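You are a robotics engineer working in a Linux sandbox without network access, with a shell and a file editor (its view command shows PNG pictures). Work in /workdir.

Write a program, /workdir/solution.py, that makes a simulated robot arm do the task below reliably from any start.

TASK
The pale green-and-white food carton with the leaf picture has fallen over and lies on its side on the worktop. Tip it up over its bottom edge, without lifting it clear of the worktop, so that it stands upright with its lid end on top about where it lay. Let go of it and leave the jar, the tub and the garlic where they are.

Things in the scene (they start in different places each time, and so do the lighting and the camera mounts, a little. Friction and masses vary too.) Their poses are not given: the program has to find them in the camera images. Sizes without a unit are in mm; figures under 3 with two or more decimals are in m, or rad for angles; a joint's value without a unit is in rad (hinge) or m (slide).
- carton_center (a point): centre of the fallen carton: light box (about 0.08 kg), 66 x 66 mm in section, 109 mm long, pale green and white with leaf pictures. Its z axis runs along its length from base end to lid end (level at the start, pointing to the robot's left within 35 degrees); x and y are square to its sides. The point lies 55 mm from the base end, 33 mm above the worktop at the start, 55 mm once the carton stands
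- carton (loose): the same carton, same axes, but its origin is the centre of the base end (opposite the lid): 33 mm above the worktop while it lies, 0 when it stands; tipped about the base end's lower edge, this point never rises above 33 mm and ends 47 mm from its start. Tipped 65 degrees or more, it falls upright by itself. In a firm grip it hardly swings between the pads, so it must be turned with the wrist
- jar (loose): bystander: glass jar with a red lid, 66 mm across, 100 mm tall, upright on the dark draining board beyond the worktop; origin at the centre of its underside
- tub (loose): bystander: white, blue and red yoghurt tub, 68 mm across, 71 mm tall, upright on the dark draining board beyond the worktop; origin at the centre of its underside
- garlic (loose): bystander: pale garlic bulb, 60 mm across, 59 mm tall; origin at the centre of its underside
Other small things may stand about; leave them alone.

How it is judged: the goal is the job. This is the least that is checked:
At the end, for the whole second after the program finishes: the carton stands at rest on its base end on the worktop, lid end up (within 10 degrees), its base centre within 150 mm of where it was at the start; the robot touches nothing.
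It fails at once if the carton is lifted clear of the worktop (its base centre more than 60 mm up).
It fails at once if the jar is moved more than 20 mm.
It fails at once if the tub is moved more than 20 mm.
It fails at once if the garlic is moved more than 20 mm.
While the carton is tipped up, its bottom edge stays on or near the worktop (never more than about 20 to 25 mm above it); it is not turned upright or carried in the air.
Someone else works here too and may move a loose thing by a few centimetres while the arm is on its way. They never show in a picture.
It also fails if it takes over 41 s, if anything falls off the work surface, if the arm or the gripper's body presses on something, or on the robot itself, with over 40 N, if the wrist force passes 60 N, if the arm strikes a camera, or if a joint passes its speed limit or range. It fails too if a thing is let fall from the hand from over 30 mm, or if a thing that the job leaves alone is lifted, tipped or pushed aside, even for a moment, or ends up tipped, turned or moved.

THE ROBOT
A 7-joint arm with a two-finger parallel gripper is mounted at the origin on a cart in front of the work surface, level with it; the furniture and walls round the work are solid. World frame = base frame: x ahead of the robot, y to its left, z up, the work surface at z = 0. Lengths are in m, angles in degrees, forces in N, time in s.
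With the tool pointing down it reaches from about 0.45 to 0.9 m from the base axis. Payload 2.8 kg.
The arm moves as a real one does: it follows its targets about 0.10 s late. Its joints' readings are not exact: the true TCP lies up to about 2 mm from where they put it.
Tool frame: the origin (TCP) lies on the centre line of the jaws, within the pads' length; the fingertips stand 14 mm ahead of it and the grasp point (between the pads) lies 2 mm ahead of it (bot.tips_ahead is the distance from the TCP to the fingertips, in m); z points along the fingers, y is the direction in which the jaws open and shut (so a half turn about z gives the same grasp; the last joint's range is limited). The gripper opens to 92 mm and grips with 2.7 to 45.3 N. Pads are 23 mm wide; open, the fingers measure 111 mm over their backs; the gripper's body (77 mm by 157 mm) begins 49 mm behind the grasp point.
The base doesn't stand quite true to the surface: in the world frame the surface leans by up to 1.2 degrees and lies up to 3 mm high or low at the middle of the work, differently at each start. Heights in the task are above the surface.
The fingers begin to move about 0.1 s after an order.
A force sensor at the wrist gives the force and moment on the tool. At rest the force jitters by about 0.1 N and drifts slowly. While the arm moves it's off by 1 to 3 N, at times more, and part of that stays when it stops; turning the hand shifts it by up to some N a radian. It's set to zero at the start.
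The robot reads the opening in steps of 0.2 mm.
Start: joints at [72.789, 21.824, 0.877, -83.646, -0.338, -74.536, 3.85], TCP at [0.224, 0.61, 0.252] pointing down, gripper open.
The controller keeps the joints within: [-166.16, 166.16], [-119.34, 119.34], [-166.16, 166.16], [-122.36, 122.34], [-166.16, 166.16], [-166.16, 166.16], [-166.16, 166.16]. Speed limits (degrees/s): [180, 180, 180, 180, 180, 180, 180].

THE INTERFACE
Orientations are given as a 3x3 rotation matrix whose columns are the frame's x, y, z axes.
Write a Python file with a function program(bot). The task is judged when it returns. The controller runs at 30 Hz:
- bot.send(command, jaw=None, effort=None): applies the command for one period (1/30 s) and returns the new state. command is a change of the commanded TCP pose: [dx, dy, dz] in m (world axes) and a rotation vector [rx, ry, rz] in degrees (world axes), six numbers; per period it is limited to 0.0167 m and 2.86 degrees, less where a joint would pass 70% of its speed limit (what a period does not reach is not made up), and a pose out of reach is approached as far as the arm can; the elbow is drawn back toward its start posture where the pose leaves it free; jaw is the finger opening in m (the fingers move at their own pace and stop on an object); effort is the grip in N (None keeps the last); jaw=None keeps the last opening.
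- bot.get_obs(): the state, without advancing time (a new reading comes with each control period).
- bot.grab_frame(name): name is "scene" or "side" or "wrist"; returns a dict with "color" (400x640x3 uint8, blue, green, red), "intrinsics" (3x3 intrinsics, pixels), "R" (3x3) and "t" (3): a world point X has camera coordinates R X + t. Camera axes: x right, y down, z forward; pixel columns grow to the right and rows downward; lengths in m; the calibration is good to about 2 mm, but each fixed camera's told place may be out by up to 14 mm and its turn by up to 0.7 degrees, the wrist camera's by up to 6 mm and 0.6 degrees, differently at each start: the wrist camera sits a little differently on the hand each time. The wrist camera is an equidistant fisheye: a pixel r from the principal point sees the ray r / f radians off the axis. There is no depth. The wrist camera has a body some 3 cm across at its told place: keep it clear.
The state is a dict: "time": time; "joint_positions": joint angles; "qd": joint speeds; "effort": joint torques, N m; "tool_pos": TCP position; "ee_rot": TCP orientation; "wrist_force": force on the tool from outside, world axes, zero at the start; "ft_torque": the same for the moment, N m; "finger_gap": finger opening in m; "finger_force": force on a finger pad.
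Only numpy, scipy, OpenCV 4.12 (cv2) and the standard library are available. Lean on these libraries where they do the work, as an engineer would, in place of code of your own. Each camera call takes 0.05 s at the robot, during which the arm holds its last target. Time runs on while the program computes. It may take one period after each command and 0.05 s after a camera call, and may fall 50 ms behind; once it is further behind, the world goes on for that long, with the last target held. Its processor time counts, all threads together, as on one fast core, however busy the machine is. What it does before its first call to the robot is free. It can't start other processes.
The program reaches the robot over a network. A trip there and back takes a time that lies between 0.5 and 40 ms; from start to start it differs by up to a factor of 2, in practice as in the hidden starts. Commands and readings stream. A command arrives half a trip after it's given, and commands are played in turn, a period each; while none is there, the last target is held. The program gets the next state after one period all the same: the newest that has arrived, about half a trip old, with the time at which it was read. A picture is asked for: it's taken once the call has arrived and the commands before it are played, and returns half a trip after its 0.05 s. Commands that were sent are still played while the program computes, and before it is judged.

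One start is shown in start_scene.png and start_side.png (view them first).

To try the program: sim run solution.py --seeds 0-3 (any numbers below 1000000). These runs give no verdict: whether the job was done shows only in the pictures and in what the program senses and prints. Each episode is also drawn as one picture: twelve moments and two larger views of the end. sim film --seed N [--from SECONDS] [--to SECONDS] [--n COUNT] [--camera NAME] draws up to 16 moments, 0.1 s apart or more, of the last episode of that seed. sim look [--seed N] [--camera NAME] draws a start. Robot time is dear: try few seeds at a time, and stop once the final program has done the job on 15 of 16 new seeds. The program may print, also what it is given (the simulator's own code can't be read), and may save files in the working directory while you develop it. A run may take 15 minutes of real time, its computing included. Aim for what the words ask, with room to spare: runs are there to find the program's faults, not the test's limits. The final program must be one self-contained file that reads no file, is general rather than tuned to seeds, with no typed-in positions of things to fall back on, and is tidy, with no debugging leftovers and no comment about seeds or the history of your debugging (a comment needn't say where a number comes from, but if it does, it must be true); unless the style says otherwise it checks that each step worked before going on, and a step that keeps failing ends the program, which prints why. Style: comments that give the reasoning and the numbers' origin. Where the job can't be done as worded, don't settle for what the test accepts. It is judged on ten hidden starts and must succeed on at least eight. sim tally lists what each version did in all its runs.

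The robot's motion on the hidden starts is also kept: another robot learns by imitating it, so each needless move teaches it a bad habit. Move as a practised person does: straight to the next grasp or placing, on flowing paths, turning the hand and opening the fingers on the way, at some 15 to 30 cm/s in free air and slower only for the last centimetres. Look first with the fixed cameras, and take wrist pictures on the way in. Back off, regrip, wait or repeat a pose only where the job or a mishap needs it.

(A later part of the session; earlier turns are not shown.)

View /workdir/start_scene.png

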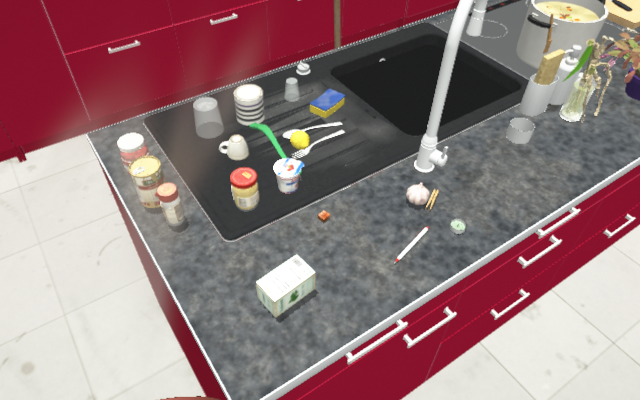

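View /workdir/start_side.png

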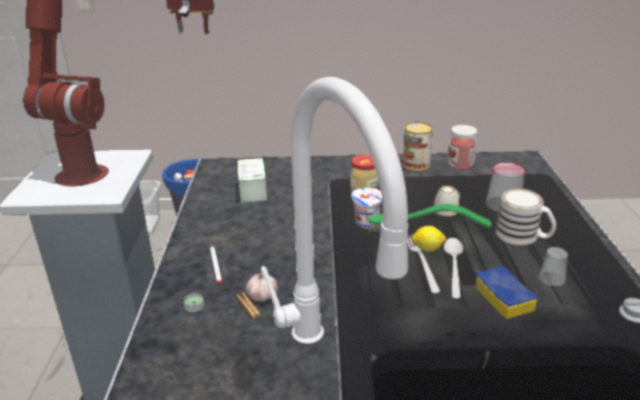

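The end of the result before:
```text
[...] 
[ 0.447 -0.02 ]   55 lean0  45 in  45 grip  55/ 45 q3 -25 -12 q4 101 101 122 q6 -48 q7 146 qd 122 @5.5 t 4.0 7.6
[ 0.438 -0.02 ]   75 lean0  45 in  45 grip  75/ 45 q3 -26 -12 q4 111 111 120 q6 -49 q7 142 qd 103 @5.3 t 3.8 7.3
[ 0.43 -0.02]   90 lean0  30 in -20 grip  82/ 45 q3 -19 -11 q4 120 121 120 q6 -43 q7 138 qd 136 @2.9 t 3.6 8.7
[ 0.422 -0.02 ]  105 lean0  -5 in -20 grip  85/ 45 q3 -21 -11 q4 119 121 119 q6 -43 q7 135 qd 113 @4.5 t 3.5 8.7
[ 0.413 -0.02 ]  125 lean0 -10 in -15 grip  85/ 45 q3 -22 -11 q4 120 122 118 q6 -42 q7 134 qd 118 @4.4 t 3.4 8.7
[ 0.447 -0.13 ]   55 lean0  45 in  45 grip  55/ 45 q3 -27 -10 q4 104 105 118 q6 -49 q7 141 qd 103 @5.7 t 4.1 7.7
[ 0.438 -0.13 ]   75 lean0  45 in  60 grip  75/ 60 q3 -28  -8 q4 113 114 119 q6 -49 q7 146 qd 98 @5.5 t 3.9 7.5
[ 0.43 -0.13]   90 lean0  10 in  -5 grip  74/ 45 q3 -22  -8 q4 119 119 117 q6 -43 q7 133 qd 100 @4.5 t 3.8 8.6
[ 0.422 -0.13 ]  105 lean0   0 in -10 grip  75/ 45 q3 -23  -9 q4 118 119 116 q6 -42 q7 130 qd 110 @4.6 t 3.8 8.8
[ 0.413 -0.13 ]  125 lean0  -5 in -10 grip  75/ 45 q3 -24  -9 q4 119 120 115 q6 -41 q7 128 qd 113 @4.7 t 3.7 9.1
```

```bash
cd /workdir; sh go.sh 0; sh go.sh 12
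```

```text
seed 0: ran (9.29 s)
  peaks (forces smoothed over 0.04 s; joint_speed as a share of its limit): {'wrist_N': 7.61, 'joint_speed': 0.46}
  printed:
    scene [ 0.5461 -0.1074 -0.      0.9845]
    wrist [ 0.5486 -0.1005 -0.0006  1.0087] [57.7928 45.    ]
    hold 0.065095 0.9722222222222222 [-0.0014  0.0017  0.0008  0.0269]
    end [ 0.502  -0.1746 -0.0006  1.0087] [ 0.5008 -0.1743  0.0044  1.0196]
    log /workdir/d/r2154668.pkl
seed 0 drawn, picture: /workdir/pics/film_3_0.png
1 run
seed 12: ran (10.28 s)
  peaks (forces smoothed over 0.04 s; joint_speed as a share of its limit): {'wrist_N': 7.48, 'joint_speed': 0.48}
  printed:
    scene [ 0.4574 -0.0537 -0.      2.1351]
    wrist [ 0.4567 -0.0529 -0.0059  2.0819] [119.2843  -5.    ]
    hold 0.06533 0.6944444444444444 [-0.0019 -0.0011  0.0023 -0.0121]
    end [ 0.4833 -0.1334 -0.0059  1.5708] [ 0.4804 -0.1379 -0.0037  1.5892]
    log /workdir/d/r2154883.pkl
seed 12 drawn, picture: /workdir/pics/film_4_12.png
1 run
```

```bash
cd /workdir; cat > an.py <<'E'
import pickle,sys,numpy as np,cv2,solution as S
import matplotlib; matplotlib.use('Agg'); import matplotlib.pyplot as plt
E
python3 -c "import matplotlib" ; cat > an.py <<'E'
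import pickle,sys,numpy as np,cv2,solution as S
np.set_printoptions(precision=1,suppress=True,linewidth=190)
rows=[]
for n in sys.argv[1:]:
    L,F=pickle.load(open(n,'rb'));p=S.forward(S.START_JOINTS[None])[0][0].copy();prev=L[0][0];print(n,[(a,b) for a,b,_,_ in F],F[0][3]['time'],(F[0][3]['tool_pos']-p)*1e3)
    for i,(o,c,j,note) in enumerate(L):
        p+=c[:3];dt=o['time']-prev['time'];v=np.linalg.norm(o['tool_pos']-prev['tool_pos'])/max(dt,1e-3);prev=o
        if (i%3==0 and i>70) or i%10==0 or any(-2<i-f[1]<5 for f in F[1:3]): print(i,'%.2f v%.2f'%(o['time'],v),(o['tool_pos']-p)*1e3,'q4 %.0f'%o['joint_positions'][3],'gap %.1f ff %.0f'%(o['finger_gap']*1e3,o['finger_force']),o['wrist_force'],note and '%.2f %.1f %.1f'%(note[0],note[1]*1e3,note[2]))
    rows.append(np.hstack([f[2]['color'][:,80:560] for f in F[1:5]]))
cv2.imwrite('a.png',np.vstack(rows))
E
python3 an.py d/r2154668.pkl d/r2154883.pkl
```

View /workdir/a.png

View /workdir/pics/film_4_12.png

```text
d/r2154668.pkl [('scene', 0), ('wrist', 89), ('wrist', 103), ('wrist', 131), ('wrist', 230)] 0.0583 [-2.9  2.1 -2. ]
0 0.09 v0.00 [-4.1  3.  -1.9] q4 -84 gap 91.6 ff 0 [-0.  -0.1  0.1] None
10 0.42 v0.10 [-11.3  10.6   0.7] q4 -84 gap 91.6 ff 0 [-1.1  0.1  1.2] None
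20 0.76 v0.22 [-17.2  17.8   1.7] q4 -87 gap 91.6 ff 0 [-2.2 -1.6  1.4] None
30 1.09 v0.23 [-17.5  19.2   2.1] q4 -91 gap 91.6 ff 0 [ 0.2 -0.2  0.1] None
40 1.43 v0.24 [-17.4  21.3   2.5] q4 -94 gap 91.6 ff 0 [ 0.8 -1.3 -1.9] None
50 1.76 v0.26 [-16.8  24.4   5.1] q4 -95 gap 91.6 ff 0 [ 0.1 -0.1 -0.9] None
60 2.09 v0.28 [-16.5  27.6   3.8] q4 -95 gap 91.6 ff 0 [ 0.4 -1.   0.3] None
70 2.42 v0.30 [-14.2  30.1   4.8] q4 -90 gap 91.6 ff 0 [ 0.1 -1.1 -0.8] None
72 2.49 v0.30 [-13.5  30.4   5.1] q4 -89 gap 91.6 ff 0 [-1.6 -1.1 -0.1] None
75 2.59 v0.30 [-12.4  30.8   5.6] q4 -88 gap 91.6 ff 0 [-1.4 -1.8  0.8] None
78 2.69 v0.30 [-11.1  31.    6.4] q4 -86 gap 91.6 ff 0 [-0.8 -1.3  0.2] None
80 2.76 v0.30 [-10.2  31.1   7. ] q4 -84 gap 91.6 ff 0 [ 1.3  0.6 -1. ] None
81 2.79 v0.30 [-9.7 31.2  7.3] q4 -84 gap 91.6 ff 0 [ 0.5 -1.  -0.9] None
84 2.89 v0.30 [-8.2 31.2  8.3] q4 -82 gap 91.6 ff 0 [-0.3 -2.7  1.4] None
87 2.99 v0.31 [-5.9 28.3 10.1] q4 -80 gap 91.6 ff 0 [-0.3 -3.6  1.2] None
88 3.02 v0.30 [-5.9 33.9 13.4] q4 -80 gap 91.6 ff 0 [-0.4 -3.1  3. ] None
89 3.12 v0.31 [-2.5 19.8 10.1] q4 -79 gap 91.6 ff 0 [ 1.4 -2.6 -2.6] None
90 3.16 v0.22 [-2.8 19.1 12. ] q4 -79 gap 91.6 ff 0 [-2.4 -2.   0.7] None
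91 3.19 v0.18 [-1.5 19.4 13.2] q4 -79 gap 91.6 ff 0 [ 0.1 -2.2  2.6] None
92 3.23 v0.20 [-0.8 19.3 13.2] q4 -79 gap 91.6 ff 0 [-1.2 -1.8  0.9] None
93 3.26 v0.22 [ 0.6 18.  13.1] q4 -79 gap 91.6 ff 0 [ 1.1 -1.2  0.6] None
96 3.36 v0.22 [ 3.2 11.  13.4] q4 -80 gap 91.6 ff 0 [ 0.4 -3.6 -0.2] None
99 3.46 v0.16 [ 4.2  7.6 12.4] q4 -81 gap 91.6 ff 0 [-0.2 -1.4  0.7] None
100 3.49 v0.15 [ 4.5  6.6 12. ] q4 -81 gap 91.6 ff 0 [-0.  -0.8  0. ] None
102 3.56 v0.14 [ 6.   7.5 14.1] q4 -82 gap 91.6 ff 0 [ 0.2 -2.7  0.1] None
103 3.66 v0.13 [4.1 5.4 9.4] q4 -84 gap 91.6 ff 0 [-1.6 -1.7 -0.9] None
104 3.69 v0.08 [ 4.7  5.7 10.3] q4 -84 gap 91.6 ff 0 [-0.3 -1.9  1.5] None
105 3.73 v0.09 [ 5.2  6.  10.5] q4 -84 gap 91.6 ff 0 [-0.7 -1.7  1.4] None
106 3.76 v0.11 [ 5.1  6.7 10.1] q4 -85 gap 91.6 ff 0 [ 0.1 -1.6  1.2] None
107 3.79 v0.11 [4.9 7.6 9.6] q4 -85 gap 91.6 ff 0 [-0.4 -2.   0.7] None
108 3.83 v0.11 [4.9 8.5 9.2] q4 -85 gap 91.6 ff 0 [ 0.7 -0.7  0.6] None
110 3.89 v0.12 [4.8 8.2 9.2] q4 -86 gap 91.6 ff 0 [-0.  -1.3 -0.1] None
111 3.92 v0.12 [4.7 7.9 9.2] q4 -86 gap 91.6 ff 0 [-0.6 -1.1  0.3] None
114 4.03 v0.12 [3.9 6.5 8. ] q4 -88 gap 91.6 ff 0 [-0.8 -0.7  0.7] None
117 4.12 v0.09 [2.7 4.5 5.9] q4 -88 gap 91.6 ff 0 [-0.4 -2.4  0.2] None
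120 4.22 v0.07 [1.5 2.5 3.5] q4 -89 gap 91.6 ff 0 [-0.2 -2.1  0.8] None
123 4.33 v0.04 [0.2 0.5 0.4] q4 -89 gap 91.6 ff 0 [-0.7 -1.4  0.5] None
126 4.42 v0.01 [-0.6 -0.3 -1.6] q4 -90 gap 89.8 ff 0 [-0.7 -1.4  0.3] None
129 4.53 v0.01 [-0.  -0.2 -1.5] q4 -90 gap 69.8 ff 0 [ 0.9 -1.6 -0.4] None
130 4.56 v0.01 [ 0.  -0.1 -1.4] q4 -90 gap 65.1 ff 30 [-0.3 -1.1 -0.2] None
132 4.69 v0.00 [ 0.1  0.3 -0.9] q4 -90 gap 65.1 ff 30 [-0.5 -1.6 -0.2] 0.00 -0.2 -0.8
135 4.79 v0.01 [ 0.1  1.3 -1.9] q4 -90 gap 65.1 ff 30 [-0.6 -1.4 -0.6] 0.01 -0.8 -1.0
138 4.89 v0.03 [ 0.9  1.9 -2.8] q4 -91 gap 65.1 ff 30 [-0.3 -1.3 -0. ] 0.03 -1.4 -1.2
140 4.96 v0.04 [ 1.4  2.2 -3.3] q4 -91 gap 65.1 ff 30 [-0.1 -1.1  0.4] 0.05 -1.8 -0.9
141 4.99 v0.04 [ 1.6  2.4 -3.5] q4 -92 gap 65.1 ff 30 [ 0.6 -1.   0.5] 0.06 -2.0 -0.7
144 5.09 v0.05 [ 2.3  3.2 -4. ] q4 -93 gap 65.1 ff 30 [-0.7 -0.7  0.2] 0.10 -2.6 -0.4
147 5.19 v0.07 [ 3.1  4.1 -4.1] q4 -94 gap 65.1 ff 30 [-0.6 -1.8  1.8] 0.15 -3.1 -0.2
150 5.29 v0.08 [ 3.9  5.1 -4.2] q4 -96 gap 65.1 ff 30 [ 0.4 -0.9  3. ] 0.20 -3.6 1.2
153 5.39 v0.09 [ 4.8  6.1 -3.9] q4 -98 gap 65.1 ff 30 [-0.6  1.   3.7] 0.26 -3.7 2.2
156 5.49 v0.09 [ 5.5  7.3 -3.3] q4 -100 gap 65.1 ff 30 [-0.3 -0.2  6. ] 0.32 -3.5 3.3
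159 5.59 v0.10 [ 6.2  8.2 -2.7] q4 -102 gap 65.1 ff 30 [-0.7  1.   6. ] 0.39 -3.1 5.2
160 5.62 v0.10 [ 6.3  8.4 -2.4] q4 -102 gap 65.1 ff 30 [-0.5  0.3  5.3] 0.41 -2.9 5.6
162 5.69 v0.11 [ 6.6  8.7 -1.7] q4 -103 gap 65.1 ff 30 [0.8 0.3 6.7] 0.45 -2.5 5.0
165 5.79 v0.11 [ 6.9  9.3 -0.5] q4 -105 gap 65.1 ff 30 [ 0.7 -1.   5.6] 0.52 -2.0 5.4
168 5.89 v0.11 [7.  9.4 0.8] q4 -106 gap 65.1 ff 30 [ 0.5 -1.4  6. ] 0.59 -1.5 4.9
170 5.96 v0.11 [6.9 9.3 1.7] q4 -107 gap 65.1 ff 30 [1.5 0.2 5.6] 0.63 -1.2 4.9
171 5.99 v0.10 [6.8 9.2 2.1] q4 -108 gap 65.1 ff 30 [1.8 0.5 5.6] 0.66 -1.0 5.4
174 6.09 v0.10 [6.6 8.9 3.3] q4 -108 gap 65.1 ff 30 [1.2 0.4 5.3] 0.72 -0.5 5.3
177 6.19 v0.10 [5.9 8.1 4.5] q4 -109 gap 65.1 ff 30 [ 0.  -1.4  2.9] 0.78 -0.0 4.8
180 6.29 v0.09 [4.8 6.9 5.8] q4 -110 gap 65.1 ff 30 [-0.9 -1.9  3.2] 0.84 0.2 2.8
183 6.39 v0.08 [4.2 5.9 6.7] q4 -110 gap 65.1 ff 30 [ 0.1 -1.1  3.5] 0.88 0.3 3.0
186 6.49 v0.07 [3.5 4.8 7.2] q4 -110 gap 65.1 ff 30 [-0.8 -1.1  3.5] 0.93 0.3 2.6
189 6.59 v0.06 [2.6 3.2 7.2] q4 -110 gap 65.1 ff 30 [-0.4 -1.2  4.7] 0.96 0.4 3.5
190 6.62 v0.05 [2.3 2.7 7. ] q4 -110 gap 65.1 ff 30 [-0.3 -0.8  5.9] 0.97 0.5 3.9
192 6.69 v0.04 [1.6 1.7 6.5] q4 -110 gap 65.1 ff 30 [ 1.8 -0.7  6.4] 0.98 0.7 4.6
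195 6.79 v0.03 [0.6 0.2 5.5] q4 -110 gap 65.1 ff 30 [ 1.2 -1.   5.7] 1.00 1.3 5.5
198 6.89 v0.00 [ 0.1 -0.4  4.8] q4 -110 gap 65.1 ff 30 [ 1.5 -1.1  7.3] 1.00 1.9 5.6
200 6.96 v0.00 [ 0.  -0.3  4.6] q4 -110 gap 65.1 ff 30 [ 0.4 -1.5  5.9] 1.00 2.4 6.3
201 6.99 v0.00 [ 0.1 -0.2  4.6] q4 -110 gap 65.1 ff 30 [ 0.1 -1.8  5.9] 1.00 2.4 6.3
204 7.09 v0.02 [-0.9 -1.6  2.6] q4 -110 gap 72.1 ff 0 [-1.  -0.2  0. ] 1.00 2.4 6.3
207 7.19 v0.01 [-0.5 -0.8  1.1] q4 -110 gap 88.6 ff 0 [-0.4 -1.1 -0.2] 1.00 2.4 6.3
210 7.29 v0.01 [ 2.   3.6 -3.9] q4 -110 gap 91.2 ff 0 [ 0.2 -1.  -0.5] 1.00 2.4 6.3
213 7.39 v0.06 [  2.1   8.  -11.1] q4 -110 gap 91.6 ff 0 [-0.7 -0.6 -0.1] 1.00 2.4 6.3
216 7.49 v0.14 [  3.8   9.9 -15.6] q4 -109 gap 91.6 ff 0 [-0.4 -0.6 -0.1] 1.00 2.4 6.3
219 7.59 v0.18 [  4.5   9.3 -18.4] q4 -109 gap 91.6 ff 0 [-0.3 -1.3 -1.2] 1.00 2.4 6.3
220 7.62 v0.19 [  4.6   9.  -18.9] q4 -109 gap 91.6 ff 0 [-0.9 -1.2 -1.7] 1.00 2.4 6.3
222 7.69 v0.20 [  4.4   8.2 -19.3] q4 -108 gap 91.6 ff 0 [-1.4 -0.9 -0.2] 1.00 2.4 6.3
225 7.79 v0.19 [  3.5   6.4 -16.9] q4 -107 gap 91.6 ff 0 [-0.3 -0.7 -0.1] 1.00 2.4 6.3
228 7.89 v0.15 [  1.9   3.5 -10.1] q4 -106 gap 91.6 ff 0 [ 0.2 -0.6  0.4] 1.00 2.4 6.3
d/r2154883.pkl [('scene', 0), ('wrist', 71), ('wrist', 85), ('wrist', 161), ('wrist', 260)] 0.0583 [-0.6  1.  -2. ]
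0 0.09 v0.00 [-1.5  2.3 -1.9] q4 -84 gap 91.6 ff 0 [-0.  0.  0.] None
10 0.42 v0.12 [-10.8  17.3   0.1] q4 -85 gap 91.6 ff 0 [ 0.7  0.4 -0.2] None
20 0.76 v0.30 [-15.7  30.6   1.3] q4 -91 gap 91.6 ff 0 [ 0.1  0.8 -1.2] None
30 1.09 v0.30 [-11.4  30.4   2.1] q4 -98 gap 91.6 ff 0 [-1.4 -0.8  0.4] None
40 1.43 v0.30 [-9.3 30.9  3. ] q4 -104 gap 91.6 ff 0 [0.1 0.7 0.1] None
50 1.76 v0.30 [-7.5 31.1  4.4] q4 -108 gap 91.6 ff 0 [-1.7 -0.7 -0.4] None
60 2.09 v0.30 [-5.8 31.   7.3] q4 -110 gap 91.6 ff 0 [3.7 0.4 1.5] None
70 2.42 v0.29 [-4.8 34.4 15.6] q4 -111 gap 91.6 ff 0 [-0.1 -0.7 -2.3] None
71 2.52 v0.30 [-2.7 23.6 13.8] q4 -111 gap 91.6 ff 0 [ 1.8 -2.9 -0.6] None
72 2.55 v0.25 [-3.4 22.2 16.5] q4 -111 gap 91.6 ff 0 [-0.2 -1.1  2.1] None
73 2.58 v0.24 [-3.5 21.  17.7] q4 -111 gap 91.6 ff 0 [ 0.3 -0.5  1.6] None
74 2.62 v0.24 [-2.6 19.9 17.7] q4 -112 gap 91.6 ff 0 [-2.1  1.4  0.6] None
75 2.65 v0.24 [-1.3 18.6 17.9] q4 -112 gap 91.6 ff 0 [-0.3  1.8  0.3] None
78 2.75 v0.21 [-0.2 11.2 18.5] q4 -112 gap 91.6 ff 0 [-0.4 -0.8 -0.2] None
80 2.82 v0.19 [ 0.5  6.4 18.2] q4 -112 gap 91.6 ff 0 [-0.1 -0.5 -0.8] None
81 2.85 v0.18 [ 0.7  4.  17.7] q4 -113 gap 91.6 ff 0 [-0.2  0.7 -0.3] None
84 2.95 v0.15 [ 1.2 -0.  19.5] q4 -113 gap 91.6 ff 0 [-0.5 -0.2 -1.2] None
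85 3.05 v0.14 [ 0.8 -0.4 13.4] q4 -114 gap 91.6 ff 0 [-0.1  0.9 -1.7] None
86 3.08 v0.09 [ 0.9 -0.4 14.7] q4 -114 gap 91.6 ff 0 [-0.5  0.4  1.2] None
87 3.12 v0.12 [ 1.6 -0.5 14.9] q4 -114 gap 91.6 ff 0 [0.4 0.1 0.4] None
88 3.15 v0.14 [ 1.4 -0.5 14.4] q4 -114 gap 91.6 ff 0 [-0.6  0.   0.1] None
89 3.18 v0.14 [ 1.2 -0.4 14. ] q4 -115 gap 91.6 ff 0 [-0.1 -0.5  0.4] None
90 3.22 v0.13 [ 1.  -0.3 13.6] q4 -115 gap 91.6 ff 0 [-0.3 -0.5 -0.1] None
93 3.32 v0.13 [ 0.6 -0.1 12.9] q4 -115 gap 91.6 ff 0 [0.3 0.5 0.1] None
96 3.42 v0.12 [ 0.4  0.  11.1] q4 -116 gap 91.6 ff 0 [ 0.9  0.2 -0.1] None
99 3.52 v0.10 [ 0.1 -0.   8. ] q4 -116 gap 91.6 ff 0 [-0.5  0.4 -0.1] None
100 3.55 v0.09 [ 0. -0.  7.] q4 -116 gap 91.6 ff 0 [-0.5  0.8 -0.1] None
102 3.62 v0.06 [-0.  -0.   4.9] q4 -117 gap 91.6 ff 0 [-0.2  0.1 -0.2] None
105 3.72 v0.03 [-0.  -0.1  1.8] q4 -117 gap 91.6 ff 0 [ 0.1  0.2 -0.1] None
108 3.82 v0.01 [-0.  -0.   0.3] q4 -117 gap 89.8 ff 0 [-0.1  0.2 -0.1] None
110 3.88 v0.00 [ 0.1 -0.   0.2] q4 -117 gap 77.5 ff 0 [ 0.1  0.2 -0.1] None
111 3.92 v0.00 [ 0.1 -0.   0.2] q4 -117 gap 71.7 ff 0 [ 0.1  0.3 -0. ] None
114 4.02 v0.00 [-0.7 -0.4  0.1] q4 -117 gap 66.7 ff 0 [0.2 0.4 0.2] None
117 4.12 v0.02 [-3.2 -0.9 -0.6] q4 -117 gap 66.0 ff 0 [0.2 0.3 0.2] None
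120 4.22 v0.03 [-5.4 -1.5 -1.1] q4 -117 gap 66.0 ff 0 [-0.6  0.5  0.1] None
123 4.32 v0.04 [-6.4 -2.3 -1.1] q4 -116 gap 66.0 ff 0 [-0.3  1.  -0.6] None
126 4.42 v0.05 [-7.  -2.4 -1.1] q4 -116 gap 66.0 ff 0 [-0.2  0.2 -0.3] None
129 4.52 v0.05 [-7.1 -2.3 -1. ] q4 -116 gap 66.0 ff 0 [ 0.3 -0.7  0.9] None
130 4.55 v0.05 [-7.5 -2.2 -1.2] q4 -116 gap 66.0 ff 0 [ 0.1 -0.2  0.5] None
132 4.62 v0.03 [-9.2 -1.8 -1.5] q4 -116 gap 66.0 ff 0 [-0.1 -0.3  0.3] None
135 4.72 v0.05 [-9.2 -1.3 -1.9] q4 -116 gap 66.0 ff 0 [-0.1 -0.6 -0.2] None
138 4.82 v0.06 [-8.  -0.8 -2.2] q4 -115 gap 66.0 ff 0 [ 0.6  0.2 -0.2] None
140 4.88 v0.04 [-7.2 -0.4 -2.3] q4 -114 gap 66.0 ff 0 [-0.1  0.9  0. ] None
141 4.92 v0.04 [-6.7 -0.3 -2.4] q4 -113 gap 66.0 ff 0 [ 0.5  0.6 -0.3] None
144 5.02 v0.05 [-3.5  0.2 -2.6] q4 -112 gap 66.0 ff 0 [ 1.6  0.5 -0.3] None
147 5.12 v0.01 [-1.9  0.4 -2.7] q4 -111 gap 66.0 ff 0 [-0.7 -0.3 -0.2] None
150 5.22 v0.01 [-1.7  0.7 -2.9] q4 -111 gap 66.0 ff 0 [-0.7  0.4 -0.3] None
153 5.32 v0.02 [-1.6  2.  -2.9] q4 -110 gap 66.0 ff 0 [-0.5 -0.1 -0.1] None
156 5.42 v0.00 [-1.5  2.6 -3. ] q4 -110 gap 66.0 ff 0 [-0.5  0.7 -0.8] None
159 5.52 v0.03 [-0.9  1.6 -1.6] q4 -110 gap 66.0 ff 0 [ 0.   0.6 -0.1] None
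160 5.55 v0.03 [-0.7  0.9 -1. ] q4 -110 gap 65.3 ff 30 [ 0.1  0.5 -0.9] None
162 5.68 v0.02 [-0.1 -1.9  0.4] q4 -110 gap 65.3 ff 30 [ 0.4 -0.8 -2. ] 0.00 -0.2 -0.1
165 5.78 v0.01 [ 0.3  0.2 -0.8] q4 -110 gap 65.3 ff 30 [ 0.   0.4 -0.9] 0.01 -0.8 -0.8
168 5.88 v0.02 [ 0.9  3.3 -2.3] q4 -110 gap 65.3 ff 30 [ 0.9  0.  -0.9] 0.03 -1.4 -0.5
170 5.95 v0.03 [ 1.   4.7 -3.2] q4 -110 gap 65.3 ff 30 [ 0.8  0.2 -1.5] 0.05 -1.7 -0.3
171 5.98 v0.04 [ 0.9  4.8 -3.4] q4 -110 gap 65.3 ff 30 [-0.  -0.2 -1.4] 0.06 -1.9 -0.4
174 6.08 v0.05 [ 1.   5.5 -4. ] q4 -111 gap 65.3 ff 30 [-0.   0.2 -0.8] 0.10 -2.5 -0.7
177 6.18 v0.07 [ 1.   6.5 -4.6] q4 -111 gap 65.3 ff 30 [-0.5  0.8 -0.1] 0.15 -3.1 -0.1
180 6.28 v0.08 [ 1.1  7.4 -4.8] q4 -112 gap 65.3 ff 30 [-1.2  1.3  0.8] 0.20 -3.5 0.9
183 6.38 v0.09 [ 1.3  8.4 -4.7] q4 -112 gap 65.3 ff 30 [0.1 0.8 0.3] 0.26 -3.8 0.9
186 6.48 v0.10 [ 1.6  9.3 -4.2] q4 -112 gap 65.3 ff 30 [1.1 1.4 3. ] 0.32 -4.1 1.1
189 6.58 v0.10 [ 1.1  9.7 -4. ] q4 -112 gap 65.3 ff 30 [-0.1  1.3  5.4] 0.39 -4.2 3.3
190 6.62 v0.10 [ 1.1 10.  -3.8] q4 -112 gap 65.3 ff 30 [0.7 2.6 6.8] 0.41 -4.1 4.0
192 6.68 v0.10 [ 1.1 10.7 -3.4] q4 -112 gap 65.3 ff 30 [-0.5  2.7  8.1] 0.45 -3.7 6.2
195 6.78 v0.11 [ 1.  11.  -2.7] q4 -111 gap 65.3 ff 30 [1.2 2.4 5.6] 0.52 -2.5 8.5
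198 6.88 v0.11 [ 0.3 10.9 -1.6] q4 -110 gap 65.3 ff 30 [0.8 1.7 3.5] 0.59 -1.6 6.2
200 6.95 v0.10 [ 0.1 10.8 -0.7] q4 -109 gap 65.3 ff 30 [1.8 2.6 3.2] 0.63 -1.2 4.8
201 6.98 v0.10 [-0.1 10.8 -0.1] q4 -108 gap 65.3 ff 30 [2.2 1.8 1.1] 0.66 -1.1 4.9
204 7.08 v0.11 [-1.   9.8  1.8] q4 -107 gap 65.3 ff 30 [2.  0.9 1.5] 0.72 -0.9 2.3
207 7.18 v0.10 [-1.1  8.8  3.2] q4 -106 gap 65.3 ff 30 [-1.7  0.6  4.5] 0.78 -1.1 2.1
210 7.28 v0.09 [-1.  8.  4.] q4 -104 gap 65.3 ff 30 [-0.6  1.2  4.1] 0.84 -0.9 4.6
213 7.38 v0.08 [-1.   6.7  4.4] q4 -103 gap 65.3 ff 30 [0.7 1.2 4.7] 0.88 -0.4 4.8
216 7.48 v0.07 [-1.   5.3  4.4] q4 -102 gap 65.3 ff 30 [0.7 1.8 4.3] 0.93 0.1 5.3
219 7.58 v0.06 [-1.   3.9  4.1] q4 -101 gap 65.3 ff 30 [0.8 1.1 4.9] 0.96 0.7 5.0
220 7.62 v0.05 [-1.   3.3  4. ] q4 -100 gap 65.3 ff 30 [0.1 1.4 5. ] 0.97 0.8 4.6
222 7.68 v0.04 [-1.   2.3  3.5] q4 -100 gap 65.3 ff 30 [0.6 1.  3.3] 0.98 1.2 5.3
225 7.78 v0.03 [-1.1  0.6  2.8] q4 -99 gap 65.3 ff 30 [1.  1.3 3.4] 1.00 1.6 4.2
228 7.88 v0.01 [-1.  -0.5  2. ] q4 -99 gap 65.3 ff 30 [-0.2  0.6  4.3] 1.00 1.9 3.9
230 7.95 v0.00 [-0.9 -0.5  1.9] q4 -99 gap 65.3 ff 30 [-0.3 -0.6  6.7] 1.00 2.1 4.6
231 7.98 v0.00 [-0.9 -0.5  1.9] q4 -99 gap 65.3 ff 30 [-0.2 -1.2  7.5] 1.00 2.1 4.6
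234 8.08 v0.02 [-0.7 -2.  -0.6] q4 -99 gap 72.4 ff 0 [-0.1  1.3 -0.4] 1.00 2.1 4.6
237 8.18 v0.01 [-0.3 -0.4 -1.9] q4 -99 gap 88.6 ff 0 [ 0.4  0.2 -0.1] 1.00 2.1 4.6
240 8.28 v0.02 [-0.2  4.1 -5.7] q4 -100 gap 91.2 ff 0 [ 0.6 -0.2  0.1] 1.00 2.1 4.6
243 8.38 v0.07 [ -0.9   9.7 -10.7] q4 -99 gap 91.6 ff 0 [ 1.2  0.7 -0.4] 1.00 2.1 4.6
246 8.48 v0.14 [ -0.7  10.7 -14.7] q4 -99 gap 91.6 ff 0 [ 0.   1.2 -0.2] 1.00 2.1 4.6
249 8.58 v0.18 [ -0.4  10.4 -17.6] q4 -98 gap 91.6 ff 0 [-0.1 -0.8 -0.9] 1.00 2.1 4.6
250 8.62 v0.19 [ -0.3   9.9 -18.2] q4 -97 gap 91.6 ff 0 [-0.4 -0.  -1. ] 1.00 2.1 4.6
252 8.68 v0.21 [ -0.4   8.6 -18.6] q4 -96 gap 91.6 ff 0 [-0.9  0.6 -0.5] 1.00 2.1 4.6
255 8.78 v0.20 [ -0.9   4.9 -16.3] q4 -95 gap 91.6 ff 0 [-0.3 -0.5  0.3] 1.00 2.1 4.6
258 8.88 v0.15 [-0.7  2.  -9.6] q4 -94 gap 91.6 ff 0 [ 0.5 -0.8  1. ] 1.00 2.1 4.6
Traceback (most recent call last):
  File "<string>", line 1, in <module>
    import matplotlib
ModuleNotFoundError: No module named 'matplotlib'
```

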